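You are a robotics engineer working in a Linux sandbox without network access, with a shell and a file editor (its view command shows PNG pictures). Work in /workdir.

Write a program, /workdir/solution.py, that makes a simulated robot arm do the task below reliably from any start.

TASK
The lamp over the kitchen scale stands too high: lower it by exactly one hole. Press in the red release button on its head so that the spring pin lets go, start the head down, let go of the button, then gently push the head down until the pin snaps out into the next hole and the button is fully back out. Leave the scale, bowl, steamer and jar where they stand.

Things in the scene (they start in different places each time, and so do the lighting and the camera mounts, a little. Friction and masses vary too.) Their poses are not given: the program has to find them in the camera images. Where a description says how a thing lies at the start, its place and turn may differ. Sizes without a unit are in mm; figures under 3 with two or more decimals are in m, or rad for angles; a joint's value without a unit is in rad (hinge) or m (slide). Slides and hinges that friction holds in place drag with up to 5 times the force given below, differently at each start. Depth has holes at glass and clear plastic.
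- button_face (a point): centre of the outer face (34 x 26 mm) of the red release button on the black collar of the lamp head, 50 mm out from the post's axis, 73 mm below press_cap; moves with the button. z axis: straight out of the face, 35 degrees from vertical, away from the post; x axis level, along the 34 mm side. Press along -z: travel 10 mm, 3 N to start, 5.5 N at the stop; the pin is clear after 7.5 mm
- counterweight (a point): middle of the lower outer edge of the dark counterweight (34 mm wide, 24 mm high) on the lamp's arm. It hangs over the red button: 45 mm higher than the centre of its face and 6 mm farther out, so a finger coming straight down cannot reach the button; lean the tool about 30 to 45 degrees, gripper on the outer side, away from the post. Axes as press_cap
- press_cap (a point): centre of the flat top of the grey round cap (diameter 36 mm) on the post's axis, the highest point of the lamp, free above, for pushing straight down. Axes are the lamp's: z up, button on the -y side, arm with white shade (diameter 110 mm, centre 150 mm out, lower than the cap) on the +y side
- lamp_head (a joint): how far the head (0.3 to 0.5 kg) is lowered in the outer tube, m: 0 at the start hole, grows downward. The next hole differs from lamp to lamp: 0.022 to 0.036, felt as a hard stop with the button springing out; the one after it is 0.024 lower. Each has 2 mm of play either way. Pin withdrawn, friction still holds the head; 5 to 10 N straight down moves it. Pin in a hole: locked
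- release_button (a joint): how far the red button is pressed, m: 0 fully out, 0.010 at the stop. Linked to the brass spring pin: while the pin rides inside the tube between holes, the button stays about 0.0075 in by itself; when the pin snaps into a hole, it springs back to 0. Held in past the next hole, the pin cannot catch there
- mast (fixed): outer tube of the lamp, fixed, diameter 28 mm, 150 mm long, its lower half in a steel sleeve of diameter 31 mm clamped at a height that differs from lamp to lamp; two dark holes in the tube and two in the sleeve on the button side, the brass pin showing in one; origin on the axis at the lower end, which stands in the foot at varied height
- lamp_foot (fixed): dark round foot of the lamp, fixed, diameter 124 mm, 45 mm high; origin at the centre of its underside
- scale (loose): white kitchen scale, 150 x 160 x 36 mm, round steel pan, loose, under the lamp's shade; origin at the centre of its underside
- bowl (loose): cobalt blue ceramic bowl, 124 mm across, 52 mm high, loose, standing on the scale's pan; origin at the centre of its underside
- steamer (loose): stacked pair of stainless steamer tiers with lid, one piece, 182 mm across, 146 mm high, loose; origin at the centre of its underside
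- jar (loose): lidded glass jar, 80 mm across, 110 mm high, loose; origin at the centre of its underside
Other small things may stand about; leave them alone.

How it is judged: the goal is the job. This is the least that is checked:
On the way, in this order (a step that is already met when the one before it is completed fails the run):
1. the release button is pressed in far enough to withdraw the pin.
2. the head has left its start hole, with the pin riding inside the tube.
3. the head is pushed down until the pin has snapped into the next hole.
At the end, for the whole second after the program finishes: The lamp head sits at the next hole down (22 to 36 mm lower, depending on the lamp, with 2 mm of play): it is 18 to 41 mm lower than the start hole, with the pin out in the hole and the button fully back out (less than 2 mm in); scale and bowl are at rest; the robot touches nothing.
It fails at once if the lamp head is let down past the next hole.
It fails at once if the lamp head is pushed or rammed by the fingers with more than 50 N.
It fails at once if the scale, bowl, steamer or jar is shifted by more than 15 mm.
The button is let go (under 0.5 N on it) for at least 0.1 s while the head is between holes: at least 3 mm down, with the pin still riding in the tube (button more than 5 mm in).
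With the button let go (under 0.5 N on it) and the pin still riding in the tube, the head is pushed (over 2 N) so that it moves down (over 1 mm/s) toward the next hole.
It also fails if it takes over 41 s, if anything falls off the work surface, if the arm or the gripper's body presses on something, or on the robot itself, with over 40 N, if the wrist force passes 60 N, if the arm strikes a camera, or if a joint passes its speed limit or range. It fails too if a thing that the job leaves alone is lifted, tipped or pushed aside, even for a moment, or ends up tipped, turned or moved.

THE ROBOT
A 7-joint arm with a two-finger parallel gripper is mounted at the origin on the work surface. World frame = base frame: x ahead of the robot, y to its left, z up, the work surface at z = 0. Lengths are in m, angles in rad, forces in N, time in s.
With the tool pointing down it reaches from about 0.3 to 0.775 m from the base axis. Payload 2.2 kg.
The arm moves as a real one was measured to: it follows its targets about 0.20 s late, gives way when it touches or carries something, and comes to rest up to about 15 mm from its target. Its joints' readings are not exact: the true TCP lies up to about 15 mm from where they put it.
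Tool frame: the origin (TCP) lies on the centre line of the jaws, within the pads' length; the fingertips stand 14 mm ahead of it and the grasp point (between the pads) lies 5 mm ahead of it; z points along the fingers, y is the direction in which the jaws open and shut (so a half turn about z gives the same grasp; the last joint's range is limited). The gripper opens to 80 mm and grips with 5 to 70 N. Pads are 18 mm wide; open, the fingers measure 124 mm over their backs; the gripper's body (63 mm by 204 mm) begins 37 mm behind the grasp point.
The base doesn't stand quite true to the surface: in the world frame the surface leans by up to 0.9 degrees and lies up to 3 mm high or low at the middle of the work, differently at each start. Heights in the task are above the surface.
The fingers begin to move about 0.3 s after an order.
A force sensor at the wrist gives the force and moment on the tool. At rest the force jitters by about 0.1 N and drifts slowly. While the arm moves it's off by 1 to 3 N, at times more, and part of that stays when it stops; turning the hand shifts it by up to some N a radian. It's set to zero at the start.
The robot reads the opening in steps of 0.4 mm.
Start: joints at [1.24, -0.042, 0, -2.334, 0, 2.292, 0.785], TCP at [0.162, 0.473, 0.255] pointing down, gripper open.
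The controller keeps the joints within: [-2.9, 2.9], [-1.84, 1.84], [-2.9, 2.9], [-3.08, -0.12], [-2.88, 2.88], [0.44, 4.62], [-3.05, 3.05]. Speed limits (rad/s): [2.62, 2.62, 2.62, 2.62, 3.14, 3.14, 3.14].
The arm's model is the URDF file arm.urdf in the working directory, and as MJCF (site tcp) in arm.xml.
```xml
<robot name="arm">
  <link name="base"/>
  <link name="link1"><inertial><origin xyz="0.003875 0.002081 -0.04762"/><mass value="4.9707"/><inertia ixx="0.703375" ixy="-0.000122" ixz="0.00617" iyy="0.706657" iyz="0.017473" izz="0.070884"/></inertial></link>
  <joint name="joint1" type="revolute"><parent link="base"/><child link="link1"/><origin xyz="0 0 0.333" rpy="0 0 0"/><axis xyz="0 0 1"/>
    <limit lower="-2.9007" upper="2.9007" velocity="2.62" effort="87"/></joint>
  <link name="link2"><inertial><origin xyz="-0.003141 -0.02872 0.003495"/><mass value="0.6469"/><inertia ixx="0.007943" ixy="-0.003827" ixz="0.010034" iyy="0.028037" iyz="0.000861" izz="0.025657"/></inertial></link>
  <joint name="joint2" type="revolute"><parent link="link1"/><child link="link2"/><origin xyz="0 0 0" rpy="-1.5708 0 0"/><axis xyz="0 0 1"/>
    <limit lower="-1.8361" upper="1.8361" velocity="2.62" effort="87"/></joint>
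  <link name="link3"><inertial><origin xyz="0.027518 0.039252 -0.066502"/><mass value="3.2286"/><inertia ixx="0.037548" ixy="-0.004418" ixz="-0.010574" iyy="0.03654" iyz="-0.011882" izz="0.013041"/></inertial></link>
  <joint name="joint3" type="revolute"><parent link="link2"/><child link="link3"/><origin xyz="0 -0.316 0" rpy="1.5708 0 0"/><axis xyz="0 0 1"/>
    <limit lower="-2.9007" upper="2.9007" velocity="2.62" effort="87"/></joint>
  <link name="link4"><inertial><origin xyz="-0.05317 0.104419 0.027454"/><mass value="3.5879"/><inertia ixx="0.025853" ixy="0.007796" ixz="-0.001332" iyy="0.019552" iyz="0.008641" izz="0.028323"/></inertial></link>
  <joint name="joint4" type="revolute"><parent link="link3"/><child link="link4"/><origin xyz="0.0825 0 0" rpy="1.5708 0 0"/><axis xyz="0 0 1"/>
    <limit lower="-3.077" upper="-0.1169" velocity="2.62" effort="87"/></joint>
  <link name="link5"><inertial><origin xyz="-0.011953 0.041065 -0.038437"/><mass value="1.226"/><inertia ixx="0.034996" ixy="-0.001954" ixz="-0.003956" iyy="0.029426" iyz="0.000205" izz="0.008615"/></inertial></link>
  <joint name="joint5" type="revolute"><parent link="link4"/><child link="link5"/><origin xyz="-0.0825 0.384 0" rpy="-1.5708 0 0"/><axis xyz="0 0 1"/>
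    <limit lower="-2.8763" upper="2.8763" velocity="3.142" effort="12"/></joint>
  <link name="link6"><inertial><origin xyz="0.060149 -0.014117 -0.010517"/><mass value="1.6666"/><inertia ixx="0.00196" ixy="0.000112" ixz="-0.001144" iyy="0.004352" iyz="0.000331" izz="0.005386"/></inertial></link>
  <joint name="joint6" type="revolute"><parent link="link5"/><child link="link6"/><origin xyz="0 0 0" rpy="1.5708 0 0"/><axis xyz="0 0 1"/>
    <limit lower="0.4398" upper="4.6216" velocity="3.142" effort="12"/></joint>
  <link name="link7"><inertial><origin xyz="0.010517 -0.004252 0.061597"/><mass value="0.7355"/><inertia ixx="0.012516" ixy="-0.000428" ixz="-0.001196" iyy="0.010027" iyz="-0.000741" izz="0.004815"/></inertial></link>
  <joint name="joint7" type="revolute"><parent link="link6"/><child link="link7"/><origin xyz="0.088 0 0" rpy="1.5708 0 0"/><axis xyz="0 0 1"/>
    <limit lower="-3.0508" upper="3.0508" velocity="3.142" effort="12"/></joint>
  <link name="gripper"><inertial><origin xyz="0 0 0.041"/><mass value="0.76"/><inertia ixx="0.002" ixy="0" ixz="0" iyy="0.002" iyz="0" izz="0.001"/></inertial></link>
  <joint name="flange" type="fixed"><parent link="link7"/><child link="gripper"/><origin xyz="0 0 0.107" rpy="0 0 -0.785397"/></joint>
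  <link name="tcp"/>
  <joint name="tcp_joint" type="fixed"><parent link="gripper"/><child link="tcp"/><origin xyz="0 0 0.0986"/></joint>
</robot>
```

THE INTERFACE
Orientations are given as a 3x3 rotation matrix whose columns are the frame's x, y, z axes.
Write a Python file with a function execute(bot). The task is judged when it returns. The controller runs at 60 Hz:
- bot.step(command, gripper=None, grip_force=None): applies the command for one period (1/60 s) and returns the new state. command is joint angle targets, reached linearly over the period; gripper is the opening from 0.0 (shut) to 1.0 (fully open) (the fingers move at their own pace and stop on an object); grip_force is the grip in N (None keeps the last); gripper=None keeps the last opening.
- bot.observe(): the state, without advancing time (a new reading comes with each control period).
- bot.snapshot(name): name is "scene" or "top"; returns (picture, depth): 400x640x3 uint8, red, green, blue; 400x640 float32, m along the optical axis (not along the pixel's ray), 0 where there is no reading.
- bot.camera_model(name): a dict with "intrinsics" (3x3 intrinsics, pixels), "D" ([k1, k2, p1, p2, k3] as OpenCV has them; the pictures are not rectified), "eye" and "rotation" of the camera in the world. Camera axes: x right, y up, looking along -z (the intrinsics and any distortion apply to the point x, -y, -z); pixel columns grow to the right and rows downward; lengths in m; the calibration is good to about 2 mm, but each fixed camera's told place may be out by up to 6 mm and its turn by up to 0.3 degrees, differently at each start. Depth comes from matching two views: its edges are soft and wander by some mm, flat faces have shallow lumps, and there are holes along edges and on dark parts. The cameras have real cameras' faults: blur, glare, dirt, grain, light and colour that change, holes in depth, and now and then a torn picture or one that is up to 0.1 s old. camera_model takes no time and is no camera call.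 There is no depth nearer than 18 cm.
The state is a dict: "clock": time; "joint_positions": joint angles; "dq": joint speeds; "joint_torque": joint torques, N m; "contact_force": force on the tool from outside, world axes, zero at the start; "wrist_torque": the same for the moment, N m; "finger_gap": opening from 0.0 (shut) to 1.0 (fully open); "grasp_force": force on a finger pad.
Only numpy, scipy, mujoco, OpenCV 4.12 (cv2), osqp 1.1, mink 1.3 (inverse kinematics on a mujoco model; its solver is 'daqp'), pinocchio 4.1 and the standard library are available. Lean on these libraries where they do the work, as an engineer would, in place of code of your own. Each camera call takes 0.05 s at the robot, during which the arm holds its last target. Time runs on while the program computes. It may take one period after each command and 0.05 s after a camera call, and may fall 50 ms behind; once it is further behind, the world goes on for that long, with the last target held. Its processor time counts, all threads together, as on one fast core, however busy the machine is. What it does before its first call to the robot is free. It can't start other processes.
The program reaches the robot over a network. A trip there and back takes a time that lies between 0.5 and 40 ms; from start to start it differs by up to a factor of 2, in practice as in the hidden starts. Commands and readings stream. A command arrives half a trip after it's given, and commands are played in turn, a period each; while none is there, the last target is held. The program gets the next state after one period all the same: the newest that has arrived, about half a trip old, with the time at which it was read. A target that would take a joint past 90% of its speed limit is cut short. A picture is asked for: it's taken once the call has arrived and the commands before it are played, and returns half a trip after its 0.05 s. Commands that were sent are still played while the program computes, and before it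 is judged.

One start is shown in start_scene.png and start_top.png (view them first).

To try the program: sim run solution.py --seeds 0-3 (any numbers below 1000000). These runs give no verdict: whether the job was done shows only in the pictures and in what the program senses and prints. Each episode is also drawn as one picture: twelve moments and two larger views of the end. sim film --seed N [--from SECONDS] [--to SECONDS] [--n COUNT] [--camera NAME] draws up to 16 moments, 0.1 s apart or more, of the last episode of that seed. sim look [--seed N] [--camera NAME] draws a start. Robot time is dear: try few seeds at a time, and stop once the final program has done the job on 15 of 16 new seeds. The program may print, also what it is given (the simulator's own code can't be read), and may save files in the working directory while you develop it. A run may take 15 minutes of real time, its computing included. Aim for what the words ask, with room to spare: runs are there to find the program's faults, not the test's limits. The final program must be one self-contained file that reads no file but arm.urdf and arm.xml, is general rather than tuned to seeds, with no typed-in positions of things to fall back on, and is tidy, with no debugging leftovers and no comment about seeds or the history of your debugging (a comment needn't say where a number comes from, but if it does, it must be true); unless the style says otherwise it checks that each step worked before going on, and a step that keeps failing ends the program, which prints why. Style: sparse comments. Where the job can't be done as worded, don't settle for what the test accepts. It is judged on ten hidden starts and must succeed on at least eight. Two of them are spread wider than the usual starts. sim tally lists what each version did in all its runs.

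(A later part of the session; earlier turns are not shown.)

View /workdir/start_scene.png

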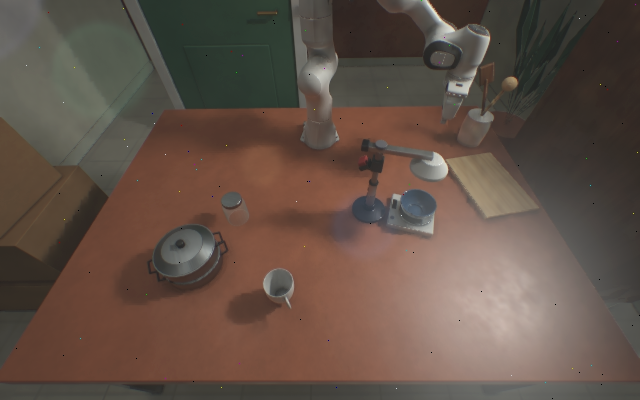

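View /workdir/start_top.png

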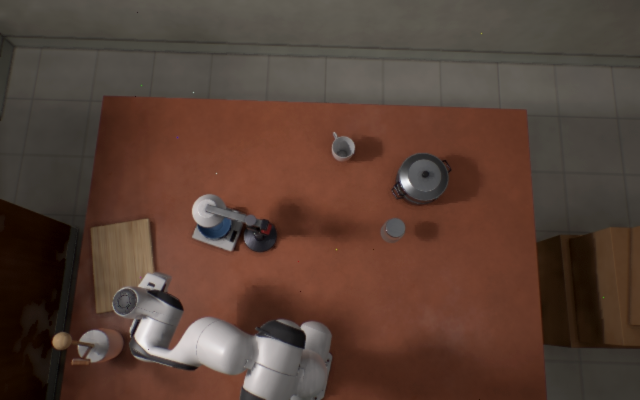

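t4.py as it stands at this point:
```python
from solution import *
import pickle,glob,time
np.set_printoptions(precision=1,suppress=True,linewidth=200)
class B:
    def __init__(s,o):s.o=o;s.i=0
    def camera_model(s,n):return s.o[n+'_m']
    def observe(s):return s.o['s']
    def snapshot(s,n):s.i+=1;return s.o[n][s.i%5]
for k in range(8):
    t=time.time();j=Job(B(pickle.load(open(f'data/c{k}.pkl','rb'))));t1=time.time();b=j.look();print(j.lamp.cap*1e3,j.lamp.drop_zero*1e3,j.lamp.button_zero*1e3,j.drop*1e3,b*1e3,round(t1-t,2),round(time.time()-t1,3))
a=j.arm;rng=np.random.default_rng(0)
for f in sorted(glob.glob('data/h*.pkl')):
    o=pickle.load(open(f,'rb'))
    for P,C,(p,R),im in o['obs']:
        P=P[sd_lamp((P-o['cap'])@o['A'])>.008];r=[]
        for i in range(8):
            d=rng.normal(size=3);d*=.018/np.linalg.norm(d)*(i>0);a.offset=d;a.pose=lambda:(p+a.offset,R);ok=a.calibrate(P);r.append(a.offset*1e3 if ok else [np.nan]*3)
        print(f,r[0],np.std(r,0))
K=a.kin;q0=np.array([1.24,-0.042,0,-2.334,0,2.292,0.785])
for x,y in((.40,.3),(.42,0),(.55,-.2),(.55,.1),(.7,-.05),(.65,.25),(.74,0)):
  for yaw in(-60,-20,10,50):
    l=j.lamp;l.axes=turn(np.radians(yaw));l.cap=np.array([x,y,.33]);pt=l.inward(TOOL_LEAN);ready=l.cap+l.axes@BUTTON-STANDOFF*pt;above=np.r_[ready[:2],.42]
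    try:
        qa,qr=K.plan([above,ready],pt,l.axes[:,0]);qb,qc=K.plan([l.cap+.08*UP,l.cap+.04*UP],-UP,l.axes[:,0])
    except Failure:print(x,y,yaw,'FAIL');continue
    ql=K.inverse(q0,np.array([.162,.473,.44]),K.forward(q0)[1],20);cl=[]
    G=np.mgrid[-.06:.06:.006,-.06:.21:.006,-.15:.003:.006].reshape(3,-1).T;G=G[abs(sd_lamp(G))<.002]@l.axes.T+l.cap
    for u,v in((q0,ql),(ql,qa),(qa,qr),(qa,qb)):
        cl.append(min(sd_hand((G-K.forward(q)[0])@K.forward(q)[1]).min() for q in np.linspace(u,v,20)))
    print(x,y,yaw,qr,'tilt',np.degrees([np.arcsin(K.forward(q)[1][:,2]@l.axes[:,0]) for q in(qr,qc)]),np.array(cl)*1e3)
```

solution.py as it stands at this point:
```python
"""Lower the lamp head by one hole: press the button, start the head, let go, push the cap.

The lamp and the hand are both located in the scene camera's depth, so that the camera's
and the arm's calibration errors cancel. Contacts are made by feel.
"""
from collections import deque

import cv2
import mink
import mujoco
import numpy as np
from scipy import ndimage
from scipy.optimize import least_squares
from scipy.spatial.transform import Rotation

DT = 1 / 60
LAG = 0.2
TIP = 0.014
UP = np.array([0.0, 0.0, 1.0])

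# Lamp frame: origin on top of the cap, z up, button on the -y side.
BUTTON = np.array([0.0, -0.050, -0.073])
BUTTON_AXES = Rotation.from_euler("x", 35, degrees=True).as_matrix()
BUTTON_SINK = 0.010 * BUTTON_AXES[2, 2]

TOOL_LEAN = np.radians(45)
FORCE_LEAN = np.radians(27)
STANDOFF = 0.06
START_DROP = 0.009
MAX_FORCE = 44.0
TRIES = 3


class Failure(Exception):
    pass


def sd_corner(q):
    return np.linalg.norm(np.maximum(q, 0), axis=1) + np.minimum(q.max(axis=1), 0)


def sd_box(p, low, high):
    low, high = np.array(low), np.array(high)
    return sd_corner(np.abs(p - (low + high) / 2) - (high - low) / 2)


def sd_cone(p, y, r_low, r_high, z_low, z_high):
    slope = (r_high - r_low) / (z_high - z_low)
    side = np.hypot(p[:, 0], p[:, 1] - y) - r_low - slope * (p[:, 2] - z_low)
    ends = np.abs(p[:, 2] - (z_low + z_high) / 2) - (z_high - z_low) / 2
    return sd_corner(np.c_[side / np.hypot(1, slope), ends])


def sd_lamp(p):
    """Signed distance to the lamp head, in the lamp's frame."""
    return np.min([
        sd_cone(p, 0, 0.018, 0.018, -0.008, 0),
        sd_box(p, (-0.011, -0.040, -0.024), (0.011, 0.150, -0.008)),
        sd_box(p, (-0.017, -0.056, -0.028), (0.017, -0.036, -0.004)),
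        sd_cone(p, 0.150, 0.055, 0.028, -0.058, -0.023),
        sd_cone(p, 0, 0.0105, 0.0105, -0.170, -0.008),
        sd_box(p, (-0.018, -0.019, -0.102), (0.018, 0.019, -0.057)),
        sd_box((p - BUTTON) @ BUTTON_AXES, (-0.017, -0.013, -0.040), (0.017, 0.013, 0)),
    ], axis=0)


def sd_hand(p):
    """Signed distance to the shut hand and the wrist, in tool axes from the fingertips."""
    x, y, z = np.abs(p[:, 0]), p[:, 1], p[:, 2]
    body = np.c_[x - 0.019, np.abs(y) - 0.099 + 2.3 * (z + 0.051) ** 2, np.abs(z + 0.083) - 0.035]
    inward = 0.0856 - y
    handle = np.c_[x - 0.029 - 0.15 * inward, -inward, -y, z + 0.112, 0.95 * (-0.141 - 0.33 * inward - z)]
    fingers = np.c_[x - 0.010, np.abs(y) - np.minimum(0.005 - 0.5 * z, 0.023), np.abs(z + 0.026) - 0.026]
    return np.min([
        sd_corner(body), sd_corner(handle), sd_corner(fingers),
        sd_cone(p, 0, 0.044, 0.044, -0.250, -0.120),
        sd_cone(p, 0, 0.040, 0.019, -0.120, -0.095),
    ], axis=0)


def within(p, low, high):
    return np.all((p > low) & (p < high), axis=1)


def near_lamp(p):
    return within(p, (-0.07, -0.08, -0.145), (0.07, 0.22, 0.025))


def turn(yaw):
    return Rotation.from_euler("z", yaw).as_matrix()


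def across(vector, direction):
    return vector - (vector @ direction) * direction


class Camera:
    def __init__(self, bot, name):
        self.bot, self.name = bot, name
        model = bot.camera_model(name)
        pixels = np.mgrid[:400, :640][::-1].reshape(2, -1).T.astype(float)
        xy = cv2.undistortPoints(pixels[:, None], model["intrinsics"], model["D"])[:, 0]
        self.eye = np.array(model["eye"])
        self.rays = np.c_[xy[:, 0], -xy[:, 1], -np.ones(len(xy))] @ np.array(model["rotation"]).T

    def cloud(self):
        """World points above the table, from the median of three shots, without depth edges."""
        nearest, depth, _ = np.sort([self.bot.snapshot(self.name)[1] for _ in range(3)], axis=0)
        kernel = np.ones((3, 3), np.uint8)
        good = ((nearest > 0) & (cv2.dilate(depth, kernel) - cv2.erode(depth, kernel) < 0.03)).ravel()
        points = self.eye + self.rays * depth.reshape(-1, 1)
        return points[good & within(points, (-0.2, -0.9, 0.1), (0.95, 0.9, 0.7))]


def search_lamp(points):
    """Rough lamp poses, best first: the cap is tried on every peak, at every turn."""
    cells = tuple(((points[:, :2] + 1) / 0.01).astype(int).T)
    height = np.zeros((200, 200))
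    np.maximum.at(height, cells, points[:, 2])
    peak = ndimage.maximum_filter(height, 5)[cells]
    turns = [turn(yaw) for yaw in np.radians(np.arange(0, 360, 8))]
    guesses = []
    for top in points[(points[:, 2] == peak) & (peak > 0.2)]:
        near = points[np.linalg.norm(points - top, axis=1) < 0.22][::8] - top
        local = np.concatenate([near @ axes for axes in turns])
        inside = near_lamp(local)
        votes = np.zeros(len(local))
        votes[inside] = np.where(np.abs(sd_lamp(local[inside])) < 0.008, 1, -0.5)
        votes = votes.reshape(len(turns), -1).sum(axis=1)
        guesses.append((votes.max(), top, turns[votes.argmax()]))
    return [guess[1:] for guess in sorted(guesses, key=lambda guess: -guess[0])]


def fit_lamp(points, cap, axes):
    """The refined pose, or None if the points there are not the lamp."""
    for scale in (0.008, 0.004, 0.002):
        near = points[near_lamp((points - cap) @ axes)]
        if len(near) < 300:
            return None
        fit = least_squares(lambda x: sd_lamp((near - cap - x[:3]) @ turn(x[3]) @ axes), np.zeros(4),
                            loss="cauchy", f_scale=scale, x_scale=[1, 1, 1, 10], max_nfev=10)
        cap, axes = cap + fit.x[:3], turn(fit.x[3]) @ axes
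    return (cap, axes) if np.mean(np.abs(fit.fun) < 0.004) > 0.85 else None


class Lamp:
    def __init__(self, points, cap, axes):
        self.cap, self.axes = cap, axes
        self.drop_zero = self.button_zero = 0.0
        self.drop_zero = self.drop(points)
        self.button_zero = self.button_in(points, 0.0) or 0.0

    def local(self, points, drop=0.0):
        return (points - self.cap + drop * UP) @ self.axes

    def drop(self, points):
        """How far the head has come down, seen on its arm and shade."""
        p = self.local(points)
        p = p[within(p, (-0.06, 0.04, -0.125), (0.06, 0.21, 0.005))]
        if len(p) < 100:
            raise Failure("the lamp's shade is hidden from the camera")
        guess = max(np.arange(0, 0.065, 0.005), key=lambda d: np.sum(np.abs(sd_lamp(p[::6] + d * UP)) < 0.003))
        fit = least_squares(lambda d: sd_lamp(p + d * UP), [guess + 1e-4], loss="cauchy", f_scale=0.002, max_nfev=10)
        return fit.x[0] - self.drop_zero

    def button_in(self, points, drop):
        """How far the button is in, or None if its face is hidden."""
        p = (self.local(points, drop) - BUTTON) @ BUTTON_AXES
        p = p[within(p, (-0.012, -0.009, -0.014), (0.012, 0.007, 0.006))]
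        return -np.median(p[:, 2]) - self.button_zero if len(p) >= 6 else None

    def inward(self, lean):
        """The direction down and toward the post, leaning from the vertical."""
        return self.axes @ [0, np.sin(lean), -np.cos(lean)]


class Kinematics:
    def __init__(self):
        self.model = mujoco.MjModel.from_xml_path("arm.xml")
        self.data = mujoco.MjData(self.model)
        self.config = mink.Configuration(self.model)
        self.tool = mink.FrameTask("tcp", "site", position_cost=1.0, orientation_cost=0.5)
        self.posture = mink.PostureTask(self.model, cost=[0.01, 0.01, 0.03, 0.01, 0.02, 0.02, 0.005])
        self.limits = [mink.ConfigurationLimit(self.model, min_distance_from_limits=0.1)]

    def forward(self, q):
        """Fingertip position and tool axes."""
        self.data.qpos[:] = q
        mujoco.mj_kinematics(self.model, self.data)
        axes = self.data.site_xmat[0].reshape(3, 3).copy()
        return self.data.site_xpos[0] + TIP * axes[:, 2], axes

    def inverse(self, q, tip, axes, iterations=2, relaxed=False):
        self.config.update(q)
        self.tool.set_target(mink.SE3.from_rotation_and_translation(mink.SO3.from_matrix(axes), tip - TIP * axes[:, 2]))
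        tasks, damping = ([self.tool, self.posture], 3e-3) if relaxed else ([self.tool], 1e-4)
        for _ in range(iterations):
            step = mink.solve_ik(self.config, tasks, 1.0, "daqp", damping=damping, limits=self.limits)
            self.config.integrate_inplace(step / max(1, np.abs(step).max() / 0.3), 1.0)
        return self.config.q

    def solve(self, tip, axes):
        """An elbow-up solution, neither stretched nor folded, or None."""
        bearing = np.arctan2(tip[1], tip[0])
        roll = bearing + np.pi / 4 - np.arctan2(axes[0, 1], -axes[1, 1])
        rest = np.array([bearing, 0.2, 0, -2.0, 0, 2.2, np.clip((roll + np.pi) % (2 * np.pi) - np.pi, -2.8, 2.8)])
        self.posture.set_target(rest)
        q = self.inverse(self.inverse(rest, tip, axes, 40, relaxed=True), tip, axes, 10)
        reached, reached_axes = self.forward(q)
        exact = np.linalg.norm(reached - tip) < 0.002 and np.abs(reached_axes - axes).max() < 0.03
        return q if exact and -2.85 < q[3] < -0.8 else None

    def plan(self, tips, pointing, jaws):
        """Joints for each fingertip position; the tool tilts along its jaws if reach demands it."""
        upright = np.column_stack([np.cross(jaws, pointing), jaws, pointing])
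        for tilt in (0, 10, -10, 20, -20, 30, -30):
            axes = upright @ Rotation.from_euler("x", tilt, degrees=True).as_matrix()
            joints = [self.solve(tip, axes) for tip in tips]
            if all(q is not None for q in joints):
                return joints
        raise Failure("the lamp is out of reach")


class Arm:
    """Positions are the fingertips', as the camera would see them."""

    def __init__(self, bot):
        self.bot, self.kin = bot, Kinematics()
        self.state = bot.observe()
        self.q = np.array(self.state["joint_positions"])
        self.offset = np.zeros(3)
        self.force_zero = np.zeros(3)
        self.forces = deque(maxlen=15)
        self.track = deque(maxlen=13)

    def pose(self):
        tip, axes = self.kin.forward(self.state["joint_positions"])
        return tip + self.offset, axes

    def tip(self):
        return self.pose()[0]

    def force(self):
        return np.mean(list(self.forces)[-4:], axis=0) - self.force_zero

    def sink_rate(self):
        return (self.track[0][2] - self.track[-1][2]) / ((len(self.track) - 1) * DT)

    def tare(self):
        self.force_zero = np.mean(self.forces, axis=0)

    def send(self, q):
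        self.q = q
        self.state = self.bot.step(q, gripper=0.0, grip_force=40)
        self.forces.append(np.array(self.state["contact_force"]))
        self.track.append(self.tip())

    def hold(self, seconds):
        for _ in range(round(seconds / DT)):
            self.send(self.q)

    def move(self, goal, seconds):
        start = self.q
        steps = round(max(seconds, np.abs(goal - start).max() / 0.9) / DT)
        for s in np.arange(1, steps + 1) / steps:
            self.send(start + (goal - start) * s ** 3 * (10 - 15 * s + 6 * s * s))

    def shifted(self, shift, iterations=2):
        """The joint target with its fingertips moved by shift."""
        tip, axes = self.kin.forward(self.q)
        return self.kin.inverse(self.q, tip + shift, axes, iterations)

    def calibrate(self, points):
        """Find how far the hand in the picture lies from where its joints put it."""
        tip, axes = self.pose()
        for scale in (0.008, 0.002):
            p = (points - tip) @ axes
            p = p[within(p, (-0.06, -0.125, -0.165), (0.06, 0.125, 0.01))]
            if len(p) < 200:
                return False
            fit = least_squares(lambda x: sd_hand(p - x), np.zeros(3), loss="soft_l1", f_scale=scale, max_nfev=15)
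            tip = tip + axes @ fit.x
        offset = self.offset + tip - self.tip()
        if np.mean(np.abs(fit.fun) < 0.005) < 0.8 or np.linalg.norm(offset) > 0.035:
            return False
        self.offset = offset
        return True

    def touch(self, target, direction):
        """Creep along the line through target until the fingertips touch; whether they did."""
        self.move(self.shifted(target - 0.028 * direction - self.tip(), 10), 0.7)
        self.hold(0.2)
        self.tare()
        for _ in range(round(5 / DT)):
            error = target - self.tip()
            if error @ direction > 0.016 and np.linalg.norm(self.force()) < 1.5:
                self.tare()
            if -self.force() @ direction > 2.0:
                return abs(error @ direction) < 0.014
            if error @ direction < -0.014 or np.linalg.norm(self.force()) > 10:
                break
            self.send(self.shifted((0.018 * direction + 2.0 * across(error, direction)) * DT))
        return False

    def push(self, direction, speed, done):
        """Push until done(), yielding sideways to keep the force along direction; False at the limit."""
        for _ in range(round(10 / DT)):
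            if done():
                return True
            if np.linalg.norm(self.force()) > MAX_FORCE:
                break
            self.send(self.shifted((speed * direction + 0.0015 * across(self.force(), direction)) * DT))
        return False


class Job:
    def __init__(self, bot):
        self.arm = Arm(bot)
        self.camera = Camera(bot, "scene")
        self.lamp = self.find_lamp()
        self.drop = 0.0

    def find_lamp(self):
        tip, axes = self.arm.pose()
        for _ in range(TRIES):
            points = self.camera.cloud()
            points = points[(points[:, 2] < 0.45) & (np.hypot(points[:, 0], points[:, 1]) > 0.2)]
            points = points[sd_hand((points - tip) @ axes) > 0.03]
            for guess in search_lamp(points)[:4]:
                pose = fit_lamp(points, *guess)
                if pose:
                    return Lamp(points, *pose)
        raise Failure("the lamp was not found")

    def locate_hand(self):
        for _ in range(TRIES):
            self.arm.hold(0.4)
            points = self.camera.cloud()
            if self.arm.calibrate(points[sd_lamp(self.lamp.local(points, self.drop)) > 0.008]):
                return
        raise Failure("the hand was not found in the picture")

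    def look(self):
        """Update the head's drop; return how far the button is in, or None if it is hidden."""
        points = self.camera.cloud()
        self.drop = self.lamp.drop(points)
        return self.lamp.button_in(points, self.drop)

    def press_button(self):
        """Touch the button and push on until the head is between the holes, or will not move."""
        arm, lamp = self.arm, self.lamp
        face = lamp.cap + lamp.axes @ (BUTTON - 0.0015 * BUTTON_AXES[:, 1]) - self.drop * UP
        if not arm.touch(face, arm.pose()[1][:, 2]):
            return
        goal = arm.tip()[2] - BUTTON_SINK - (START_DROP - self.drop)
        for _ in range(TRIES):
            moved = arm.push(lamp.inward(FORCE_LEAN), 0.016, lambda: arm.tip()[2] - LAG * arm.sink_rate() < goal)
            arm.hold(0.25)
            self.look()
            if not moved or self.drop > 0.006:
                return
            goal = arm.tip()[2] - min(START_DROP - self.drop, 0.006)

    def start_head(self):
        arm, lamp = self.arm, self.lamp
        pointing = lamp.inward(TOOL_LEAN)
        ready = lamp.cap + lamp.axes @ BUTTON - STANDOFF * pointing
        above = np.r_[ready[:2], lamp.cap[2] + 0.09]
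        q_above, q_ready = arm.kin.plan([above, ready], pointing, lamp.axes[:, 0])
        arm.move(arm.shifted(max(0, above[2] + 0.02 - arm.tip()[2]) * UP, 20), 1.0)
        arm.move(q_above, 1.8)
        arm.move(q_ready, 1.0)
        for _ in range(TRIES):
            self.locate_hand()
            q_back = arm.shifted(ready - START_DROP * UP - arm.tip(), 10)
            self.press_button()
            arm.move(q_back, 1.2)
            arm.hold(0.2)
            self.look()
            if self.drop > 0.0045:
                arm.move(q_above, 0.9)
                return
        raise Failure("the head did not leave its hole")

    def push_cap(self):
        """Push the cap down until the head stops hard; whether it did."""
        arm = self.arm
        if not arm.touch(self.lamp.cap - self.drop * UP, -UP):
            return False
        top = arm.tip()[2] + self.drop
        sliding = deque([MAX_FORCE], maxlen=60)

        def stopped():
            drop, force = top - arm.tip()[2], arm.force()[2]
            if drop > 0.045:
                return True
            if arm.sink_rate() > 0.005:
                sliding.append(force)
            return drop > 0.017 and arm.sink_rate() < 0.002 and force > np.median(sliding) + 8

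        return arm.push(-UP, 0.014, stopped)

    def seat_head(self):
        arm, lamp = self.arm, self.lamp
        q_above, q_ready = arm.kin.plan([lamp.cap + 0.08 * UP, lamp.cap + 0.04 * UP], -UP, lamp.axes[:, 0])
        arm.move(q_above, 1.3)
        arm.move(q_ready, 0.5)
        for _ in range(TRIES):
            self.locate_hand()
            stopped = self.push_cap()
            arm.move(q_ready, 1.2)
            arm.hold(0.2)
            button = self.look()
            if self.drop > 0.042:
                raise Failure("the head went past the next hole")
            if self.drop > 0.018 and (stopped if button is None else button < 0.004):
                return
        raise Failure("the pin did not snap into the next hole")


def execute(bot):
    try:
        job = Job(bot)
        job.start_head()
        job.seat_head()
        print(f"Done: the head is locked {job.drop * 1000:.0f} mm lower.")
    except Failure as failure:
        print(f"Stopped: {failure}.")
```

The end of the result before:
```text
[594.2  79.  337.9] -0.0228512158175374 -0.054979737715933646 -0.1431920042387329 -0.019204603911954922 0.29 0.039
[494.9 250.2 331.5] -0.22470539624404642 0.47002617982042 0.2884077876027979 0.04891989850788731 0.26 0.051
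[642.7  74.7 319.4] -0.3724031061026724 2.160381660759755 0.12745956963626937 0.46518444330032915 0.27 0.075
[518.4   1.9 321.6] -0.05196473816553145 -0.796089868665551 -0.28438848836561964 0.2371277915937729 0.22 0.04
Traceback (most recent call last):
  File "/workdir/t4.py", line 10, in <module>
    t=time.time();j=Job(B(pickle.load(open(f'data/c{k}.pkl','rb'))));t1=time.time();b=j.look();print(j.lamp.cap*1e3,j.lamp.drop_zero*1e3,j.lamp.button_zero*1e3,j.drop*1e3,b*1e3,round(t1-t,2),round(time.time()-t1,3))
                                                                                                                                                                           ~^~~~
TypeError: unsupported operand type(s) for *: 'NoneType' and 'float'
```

```bash
cd /workdir; sed -i 's/j.drop\*1e3,b\*1e3,/j.drop*1e3,b,within((j.lamp.local(j.camera.cloud())-BUTTON)@BUTTON_AXES,(-0.012, -0.009, -0.014), (0.012, 0.007, 0.006)).sum(),/' t4.py; OMP_NUM_THREADS=1 python3 t4.py
```

```text
[594.2  79.  337.9] -0.0228512158175374 -0.054979737715933646 -0.1431920042387329 -1.9204603911954923e-05 14 0.21 0.065
[494.9 250.2 331.5] -0.22470539624404642 0.47002617982042 0.2884077876027979 4.891989850788731e-05 45 0.21 0.084
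[642.7  74.7 319.4] -0.3724031061026724 2.160381660759755 0.12745956963626937 0.00046518444330032917 22 0.22 0.121
[518.4   1.9 321.6] -0.05196473816553145 -0.796089868665551 -0.28438848836561964 0.0002371277915937729 10 0.22 0.063
[554.5   4.4 341.1] 0.36447662687518395 -1.1869492044942518 0.13202455743400104 None 5 0.16 0.062
[669.8 -14.9 327.6] -0.17996792463454495 0.4770970681119424 -0.06313511999155098 0.0008562069895092415 20 0.28 0.064
[589.6 118.6 322.5] -0.24720989194281093 1.3946863099211997 -0.013699343211591192 -0.0005198216868131803 27 0.23 0.063
[480.3  28.8 334.7] -0.008885822340247937 0.37305026399310764 -0.05773464636852084 -0.000256869736370383 14 0.22 0.059
data/h494.pkl [-0.9  3.7 -7.2] [nan nan nan]
data/h494.pkl [-3.8  4.1 -7.5] [0. 0. 0.]
data/h494.pkl [-4.3  3.4 -6.9] [nan nan nan]
data/h593.pkl [-6.   1.7  1.6] [nan nan nan]
data/h593.pkl [-5.1  3.2 -0.7] [0. 0. 0.]
data/h593.pkl [-5.8  2.9  0.1] [0. 0. 0.]
data/h642.pkl [-2.8  6.9 -6.5] [0. 0. 0.]
data/h642.pkl [-3.6  6.6 -8.6] [nan nan nan]
data/h642.pkl [-3.9  6.5 -7.7] [nan nan nan]
0.4 0.3 -60 [ 0.7 -0.6  0.2 -2.8 -1.2  2.4  2.3] tilt [30. -0.] [164.4 120.6  30.3  87.3]
0.4 0.3 -20 [ 0.6 -0.5 -0.2 -2.8  1.   2.6 -0.9] tilt [-0.  0.] [137.1 106.   28.1  87.3]
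0.4 0.3 10 [ 0.3 -0.2 -0.1 -2.4  0.9  2.1 -1.3] tilt [-0.  0.] [61.2 95.1 31.5 81.3]
0.4 0.3 50 [ 0.2  0.2  0.1 -1.8  0.6  1.6 -1.6] tilt [0. 0.] [ 2.9 88.9 33.  79.6]
0.42 0 -60 [-0.4 -0.5 -0.2 -2.8  0.8  1.9 -0.9] tilt [-30.   0.] [387.8  78.6  30.9  80.7]
0.42 0 -20 [-0.4 -0.3 -0.1 -2.6  0.8  1.9 -1.4] tilt [-0.  0.] [305.4  89.1  31.9  80.1]
0.42 0 10 [-0.5  0.  -0.  -2.2  0.6  1.6 -1.6] tilt [0. 0.] [257.   84.7  33.   80.6]
0.42 0 50 [-0.3  0.3  0.  -1.7  0.3  1.3 -1.9] tilt [0. 0.] [276.9 100.7  33.1  87.3]
0.55 -0.2 -60 [-0.6 -0.1 -0.1 -2.4  1.   2.3 -1.1] tilt [-0.  0.] [570.2 100.   30.6  84.6]
0.55 -0.2 -20 [-0.8  0.3  0.1 -1.8  0.7  1.7 -1.4] tilt [0. 0.] [510.9  87.3  32.6  76.9]
0.55 -0.2 10 [-0.8  0.6  0.2 -1.3  0.6  1.4 -1.6] tilt [10.  0.] [471.1  97.7  33.5  79.8]
0.55 -0.2 50 FAIL
0.55 0.1 -60 [ 0.4 -0.4 -0.2 -2.7  1.2  3.  -0.7] tilt [-0.  0.] [382.1 108.6  26.7  87.3]
0.55 0.1 -20 [-0.1 -0.1 -0.1 -2.3  1.   2.1 -1.2] tilt [-0.  0.] [342.2  96.3  31.3  81.9]
0.55 0.1 10 [-0.3  0.3  0.1 -1.9  0.7  1.7 -1.4] tilt [0. 0.] [271.7  87.8  32.6  77.3]
0.55 0.1 50 [-0.2  0.6  0.1 -1.3  0.5  1.3 -1.7] tilt [10.  0.] [238.9 101.1  33.8  85.3]
0.7 -0.05 -60 [-0.2  0.1  0.  -2.2  1.2  2.6 -0.9] tilt [-0.  0.] [544.2 108.6  29.9  87.3]
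0.7 -0.05 -20 [-0.5  0.5  0.1 -1.6  0.8  1.9 -1.1] tilt [0. 0.] [519.7  95.1  32.1  77.7]
0.7 -0.05 10 [-0.5  0.7  0.2 -1.3  0.7  1.8 -1.4] tilt [20.  0.] [468.7  88.7  33.3  71.3]
0.7 -0.05 50 FAIL
0.65 0.25 -60 [ 0.4  0.   0.  -2.3  1.2  3.1 -0.5] tilt [0. 0.] [369.6 108.6  27.3  87.3]
0.65 0.25 -20 [ 0.1  0.2  0.1 -2.   1.   2.3 -1. ] tilt [-0.  0.] [385.8 103.7  30.9  85.7]
0.65 0.25 10 [-0.1  0.5  0.2 -1.5  0.7  1.8 -1.2] tilt [0. 0.] [313.7  95.   32.3  76.3]
0.65 0.25 50 [-0.1  0.8  0.2 -1.1  0.7  1.7 -1.6] tilt [30.  0.] [241.7  96.4  33.8  69.7]
0.74 0 -60 [-0.2  0.2  0.1 -2.1  1.1  2.7 -0.8] tilt [-0. 10.] [538.4 108.6  29.8  87.5]
0.74 0 -20 [-0.4  0.5  0.2 -1.5  0.8  1.9 -1.1] tilt [ 0. 10.] [526.7  97.2  32.   74.1]
0.74 0 10 [-0.5  0.8  0.2 -1.2  0.7  1.8 -1.3] tilt [20. 10.] [473.   90.8  33.1  74.6]
0.74 0 50 FAIL
```

```bash
cd /workdir; python3 - <<'E'
s=open('solution.py').read()
s=s.replace('''        tip, axes = self.pose()
        for scale in (0.008, 0.002):
''','''        tip, axes = self.pose()
        p = (points - tip) @ axes
        p = p[within(p, (-0.08, -0.14, -0.18), (0.08, 0.14, 0.02))][::16]
        shifts = 0.008 * np.mgrid[-3:4, -3:4, -3:4].reshape(3, -1).T
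        misfit = np.minimum(np.abs(sd_hand((p - shifts[:, None]).reshape(-1, 3))), 0.01)
        tip = tip + axes @ shifts[misfit.reshape(len(shifts), len(p)).sum(axis=1).argmin()]
        for scale in (0.004, 0.002):
''').replace("if len(p) >= 6 else","if len(p) >= 5 else")
open('solution.py','w').write(s)
E
OMP_NUM_THREADS=1 python3 t4.py | sed -n 9,17p; cat solution.py dbg_tail.py > dbg.py; sim run dbg.py --seeds 0-1
```

```text
data/h494.pkl [-0.9  3.7 -7.2] [0. 0. 0.]
data/h494.pkl [-3.8  4.  -7.5] [0. 0. 0.]
data/h494.pkl [-4.3  3.4 -6.9] [0. 0. 0.]
data/h593.pkl [-6.   1.7  1.6] [0. 0. 0.]
data/h593.pkl [-5.1  3.2 -0.7] [0. 0. 0.]
data/h593.pkl [-5.8  2.9  0.1] [0. 0. 0.]
data/h642.pkl [-2.8  7.  -6.5] [0. 0. 0.]
data/h642.pkl [-3.6  6.6 -8.6] [0. 0. 0.]
data/h642.pkl [-3.9  6.5 -7.7] [0. 0. 0.]
seed 0: ran (23.91 s, 0.16 s of it while the program computed)
  peaks (forces smoothed over 0.04 s; joint_speed as a share of its limit): {'wrist_N': 19.85, 'joint_speed': 0.54}
  printed:
    lamp [594.0, 79.0, 337.8] -28 -0.1 -0.1
    4.5 cal True [-5.7, 2.0, 1.0]
    7.6 touch True err(tool) [0.0, 0.2, -2.0] [-1.6 -1.   1.6]
    9.6 push True [-5.9 -4.9  8.1]
    9.9 look drop 9.7 button 2.2
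    11.4 look drop 9.9 button 7.3
    14.7 cal True [-5.1, 3.6, -0.6]
    17.7 touch True err(tool) [0.0, 0.1, -1.1] [-1.4 -0.1  2.1]
    21.0 push True [-2.8  0.2 19.1]
    22.4 look drop 25.1 button 1.0
    Done: the head is locked 25 mm lower.
seed 1: ran (25.21 s, 0.28 s of it while the program computed)
  peaks (forces smoothed over 0.04 s; joint_speed as a share of its limit): {'wrist_N': 19.85, 'joint_speed': 0.54}
  printed:
    lamp [494.8, 250.2, 331.2] 38 -0.2 -0.1
    5.2 cal True [-0.9, 3.9, -7.1]
    8.0 touch True err(tool) [-0.2, -0.1, -1.5] [ 0.7 -1.4  1.7]
    10.1 push True [ 3.6 -4.2  7.5]
    10.4 look drop 9.0 button None
    11.9 look drop 8.8 button None
    15.2 cal True [-4.0, 3.9, -7.2]
    18.2 touch True err(tool) [-0.0, 0.1, -1.9] [-0.8 -0.3  2.8]
    22.3 push True [-3.2 -1.4 19.1]
    23.7 look drop 38.4 button -0.3
    Done: the head is locked 38 mm lower.
seed 0 drawn, picture: /workdir/pics/film_13_0.png
seed 1 drawn, picture: /workdir/pics/film_13_1.png
2 run
```

View /workdir/pics/film_13_0.png

```bash
cd /workdir; cat > pl.py <<'E'
import pickle,glob,sys,os,numpy as np,cv2
fs=sorted(glob.glob('data/r*.pkl'),key=os.path.getmtime)[-int(sys.argv[1]):];rows=[]
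for f in fs:
    o=pickle.load(open(f,'rb'));g=o['log'];t=g[:,0];T=(g[:,4:7]-o['cap'])@o['A']*1e3;F=g[:,7:10]@o['A']
    I=np.full((300,1900,3),255,np.uint8);X=lambda t:((t-5)*75).astype(int)
    for y in range(0,300,20):cv2.line(I,(0,y),(1900,y),(150,)*3 if y==220 else (230,)*3)
    for s in range(5,31):cv2.putText(I,str(s),((s-5)*75,295),0,.4,(0,0,0))
    b=T[:,2]<-40
    for v,c in((F[:,0]*4,(200,200,255)),(F[:,1]*4,(150,230,150)),(F[:,2]*4,(255,0,0)),(T[:,0]*4,(0,0,200)),((T[:,1]+50*b)*4,(0,130,0)),(-(T[:,2]+73*b)*4,(0,0,0))):
        cv2.polylines(I,[np.c_[X(t),np.clip(220-v,-5,305)].astype(np.int32)],False,c,1,cv2.LINE_AA)
    cv2.putText(I,f+' grid 5 N/mm; blue Fz, black sink, red x, green y',(5,15),0,.5,(0,0,0));rows.append(I)
cv2.imwrite('a.png',np.vstack(rows))
E
python3 pl.py 2
```

View /workdir/a.png

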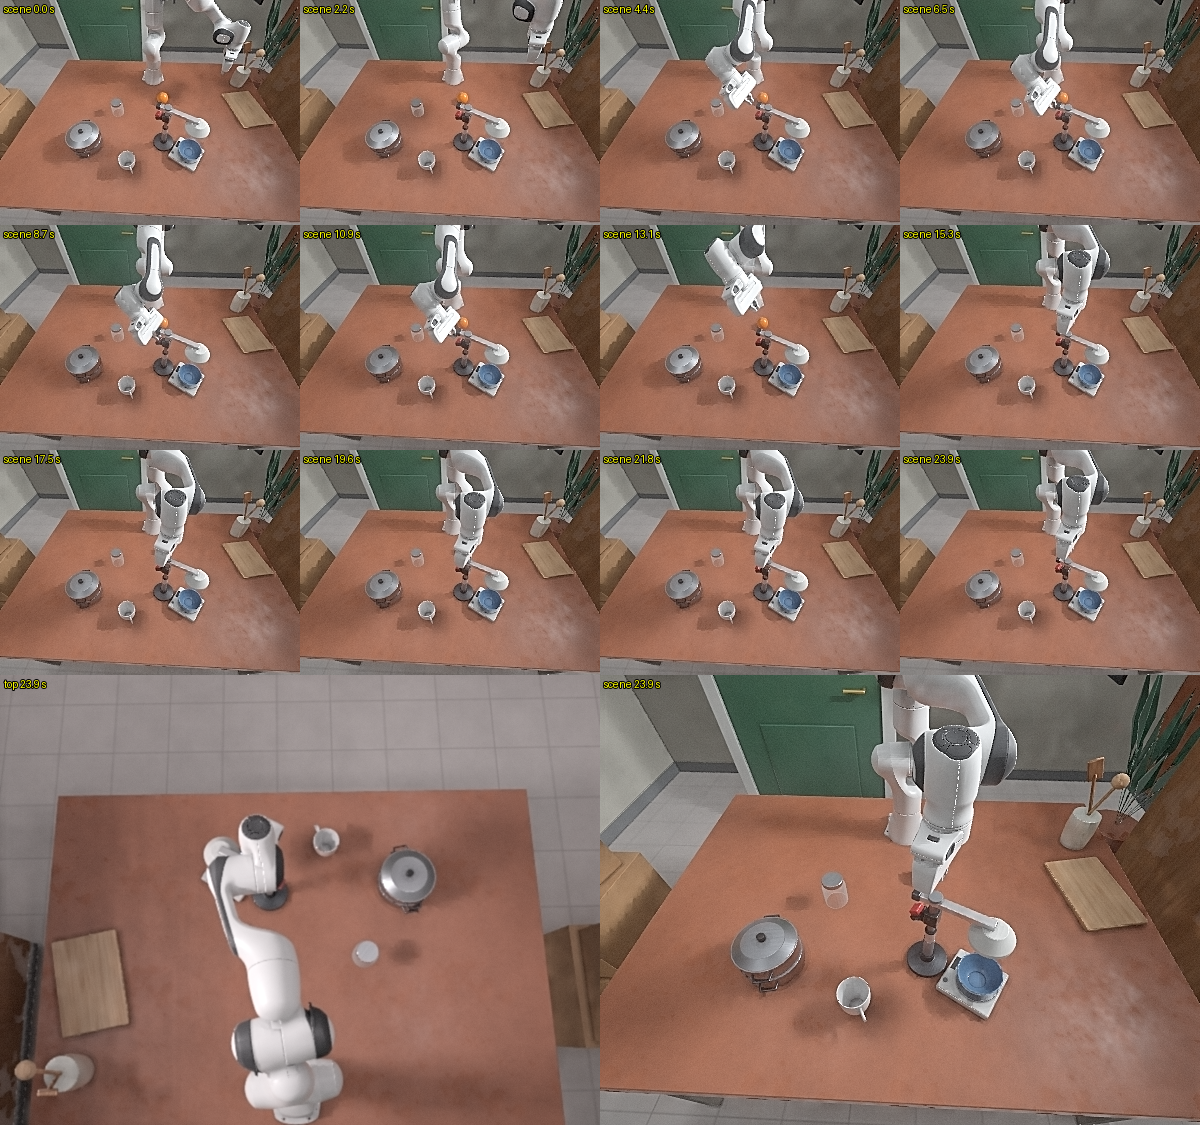

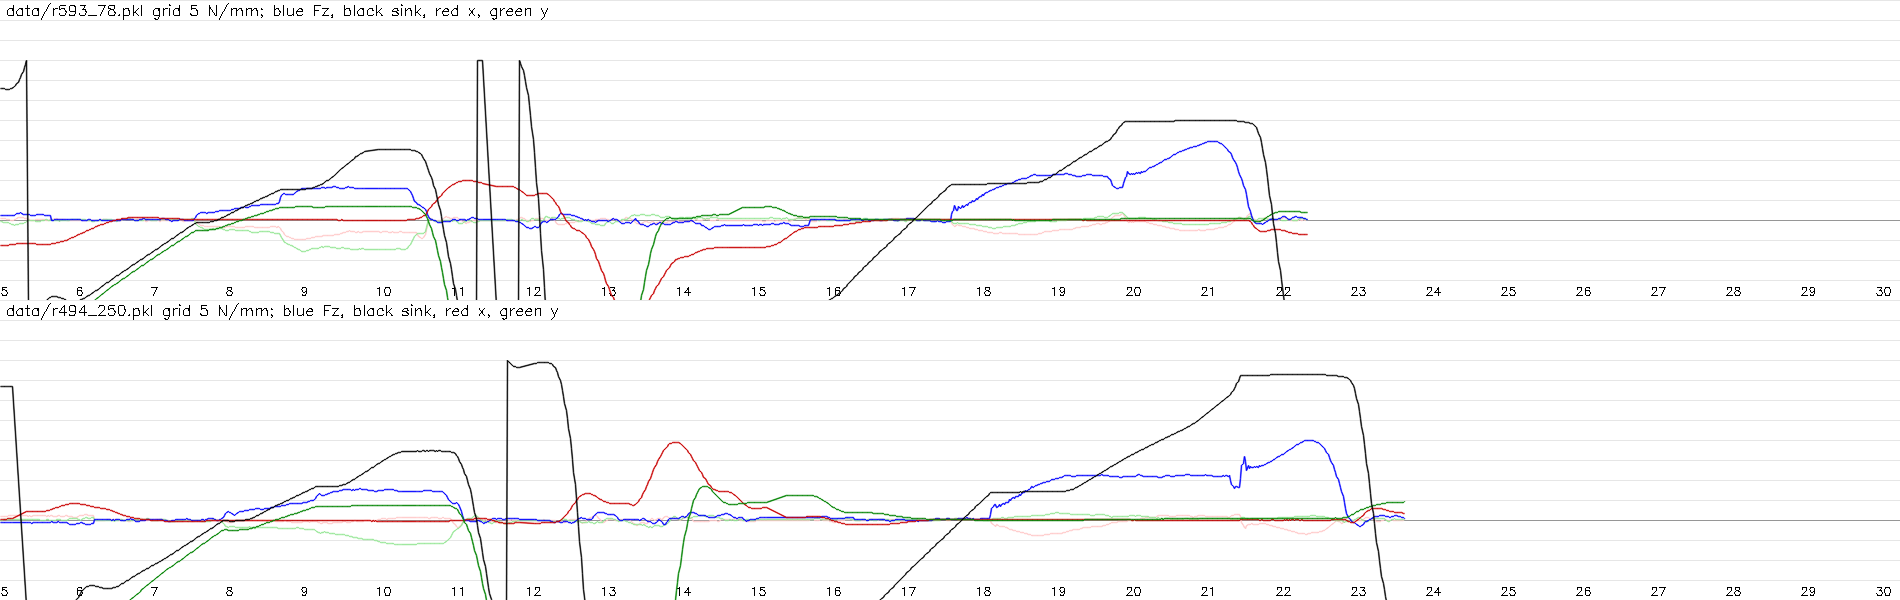

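```bash
cd /workdir; sim run dbg.py --seeds 2-7 | grep -v drawn; python3 pl.py 6
```

View /workdir/a.png

```text
seed 2: ran (24.65 s, 0.27 s of it while the program computed)
  peaks (forces smoothed over 0.04 s; joint_speed as a share of its limit): {'wrist_N': 19.13, 'joint_speed': 0.54}
  printed:
    lamp [642.7, 74.4, 319.2] -4 -0.5 1.7
    4.9 cal True [-2.8, 7.3, -6.8]
    8.1 touch True err(tool) [-0.0, 0.1, 0.2] [-1.  -1.3  2.1]
    10.1 push True [-1.2 -4.7  7.3]
    10.3 look drop 9.9 button -6.1
    11.9 look drop 10.1 button 7.2
    15.2 cal True [-3.5, 6.6, -8.5]
    18.2 touch True err(tool) [0.0, 0.1, -0.2] [-0.8 -0.3  2.6]
    21.8 push True [-2.7  0.1 18.4]
    23.2 look drop 29.3 button 0.3
    Done: the head is locked 29 mm lower.
seed 3: ran (24.88 s, 0.28 s of it while the program computed)
  peaks (forces smoothed over 0.04 s; joint_speed as a share of its limit): {'wrist_N': 20.12, 'joint_speed': 0.54}
  printed:
    lamp [518.1, 1.9, 321.9] -19 -0.0 -1.6
    5.0 cal True [-1.3, 4.1, -5.2]
    8.0 touch True err(tool) [0.0, 0.2, -2.1] [-1.5 -1.1  2. ]
    10.0 push True [-2.9 -4.9  7.9]
    10.2 look drop 10.0 button 0.6
    11.8 look drop 10.4 button 8.3
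    15.1 cal True [-2.9, 4.7, -7.6]
    18.0 touch True err(tool) [0.0, 0.1, -1.4] [-1.5 -0.2  2.6]
    22.0 push True [-4.   0.4 19.1]
    23.4 look drop 36.8 button 2.3
    Done: the head is locked 37 mm lower.
seed 4: ran (24.32 s, 0.27 s of it while the program computed)
  peaks (forces smoothed over 0.04 s; joint_speed as a share of its limit): {'wrist_N': 20.07, 'joint_speed': 0.56}
  printed:
    lamp [554.2, 4.5, 341.0] -26 0.4 0.0
    4.8 cal True [-1.2, 3.5, 3.1]
    7.8 touch True err(tool) [0.1, 0.3, -4.1] [-1.5 -1.2  1.7]
    9.7 push True [-3.8 -4.7  8.2]
    9.9 look drop 9.2 button 1.6
    11.5 look drop 9.8 button None
    14.8 cal True [-2.0, 4.4, -0.6]
    17.8 touch True err(tool) [0.0, 0.1, -1.1] [-0.8  0.   2.7]
    21.4 push True [-3.5  0.4 19.1]
    22.8 look drop 30.4 button None
    Done: the head is locked 30 mm lower.
seed 5: ran (24.41 s, 0.31 s of it while the program computed)
  peaks (forces smoothed over 0.04 s; joint_speed as a share of its limit): {'wrist_N': 19.28, 'joint_speed': 0.61}
  printed:
    lamp [669.7, -14.6, 327.6] -13 -0.2 0.6
    4.8 cal True [2.3, 3.4, -0.3]
    8.0 touch True err(tool) [-0.0, 0.1, -1.0] [-0.9 -1.3  1.9]
    10.0 push True [-2.  -4.6  7.3]
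    10.2 look drop 9.8 button 0.4
    11.8 look drop 9.8 button 6.9
    15.1 cal True [1.6, 4.3, -4.2]
    18.1 touch True err(tool) [-0.2, -0.7, 0.7] [-0.8  0.1  2.1]
    21.5 push True [-2.4  0.4 18.3]
    22.9 look drop 24.4 button -0.8
    Done: the head is locked 24 mm lower.
seed 6: ran (24.84 s, 0.08 s of it while the program computed)
  peaks (forces smoothed over 0.04 s; joint_speed as a share of its limit): {'wrist_N': 20.4, 'joint_speed': 0.54}
  printed:
    lamp [480.3, 28.6, 334.9] -2 0.1 0.6
    5.0 cal True [3.1, 5.0, -1.6]
    8.1 touch True err(tool) [-0.1, 0.2, -1.3] [-0.7 -1.6  1.8]
    10.0 push True [-1.2 -5.1  7.5]
    10.3 look drop 10.0 button -0.1
    11.9 look drop 10.3 button 6.6
    15.2 cal True [0.0, 3.2, -3.6]
    18.1 touch True err(tool) [0.0, 0.1, -1.6] [-1.2 -0.1  2.8]
    22.0 push True [-3.7  0.1 19.1]
    23.4 look drop 37.2 button -0.2
    Done: the head is locked 37 mm lower.
seed 7: ran (24.8 s, 0.23 s of it while the program computed)
  peaks (forces smoothed over 0.04 s; joint_speed as a share of its limit): {'wrist_N': 19.91, 'joint_speed': 0.54}
  printed:
    lamp [589.8, 118.8, 322.5] -15 -0.3 1.2
    4.7 cal True [-2.9, 6.0, -1.9]
    7.9 touch True err(tool) [-0.1, -0.0, 0.0] [-1.1 -0.9  1.7]
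    9.9 push True [-4.  -5.1  7.8]
    10.2 look drop 9.7 button 1.6
    11.7 look drop 9.9 button 6.7
    15.0 cal True [-3.2, 5.9, -4.3]
    18.2 touch True err(tool) [-0.0, 0.1, 0.4] [-1.4  0.   2.5]
    21.9 push True [-3.6 -0.3 19. ]
    23.3 look drop 31.9 button -0.2
    Done: the head is locked 32 mm lower.
6 run
```

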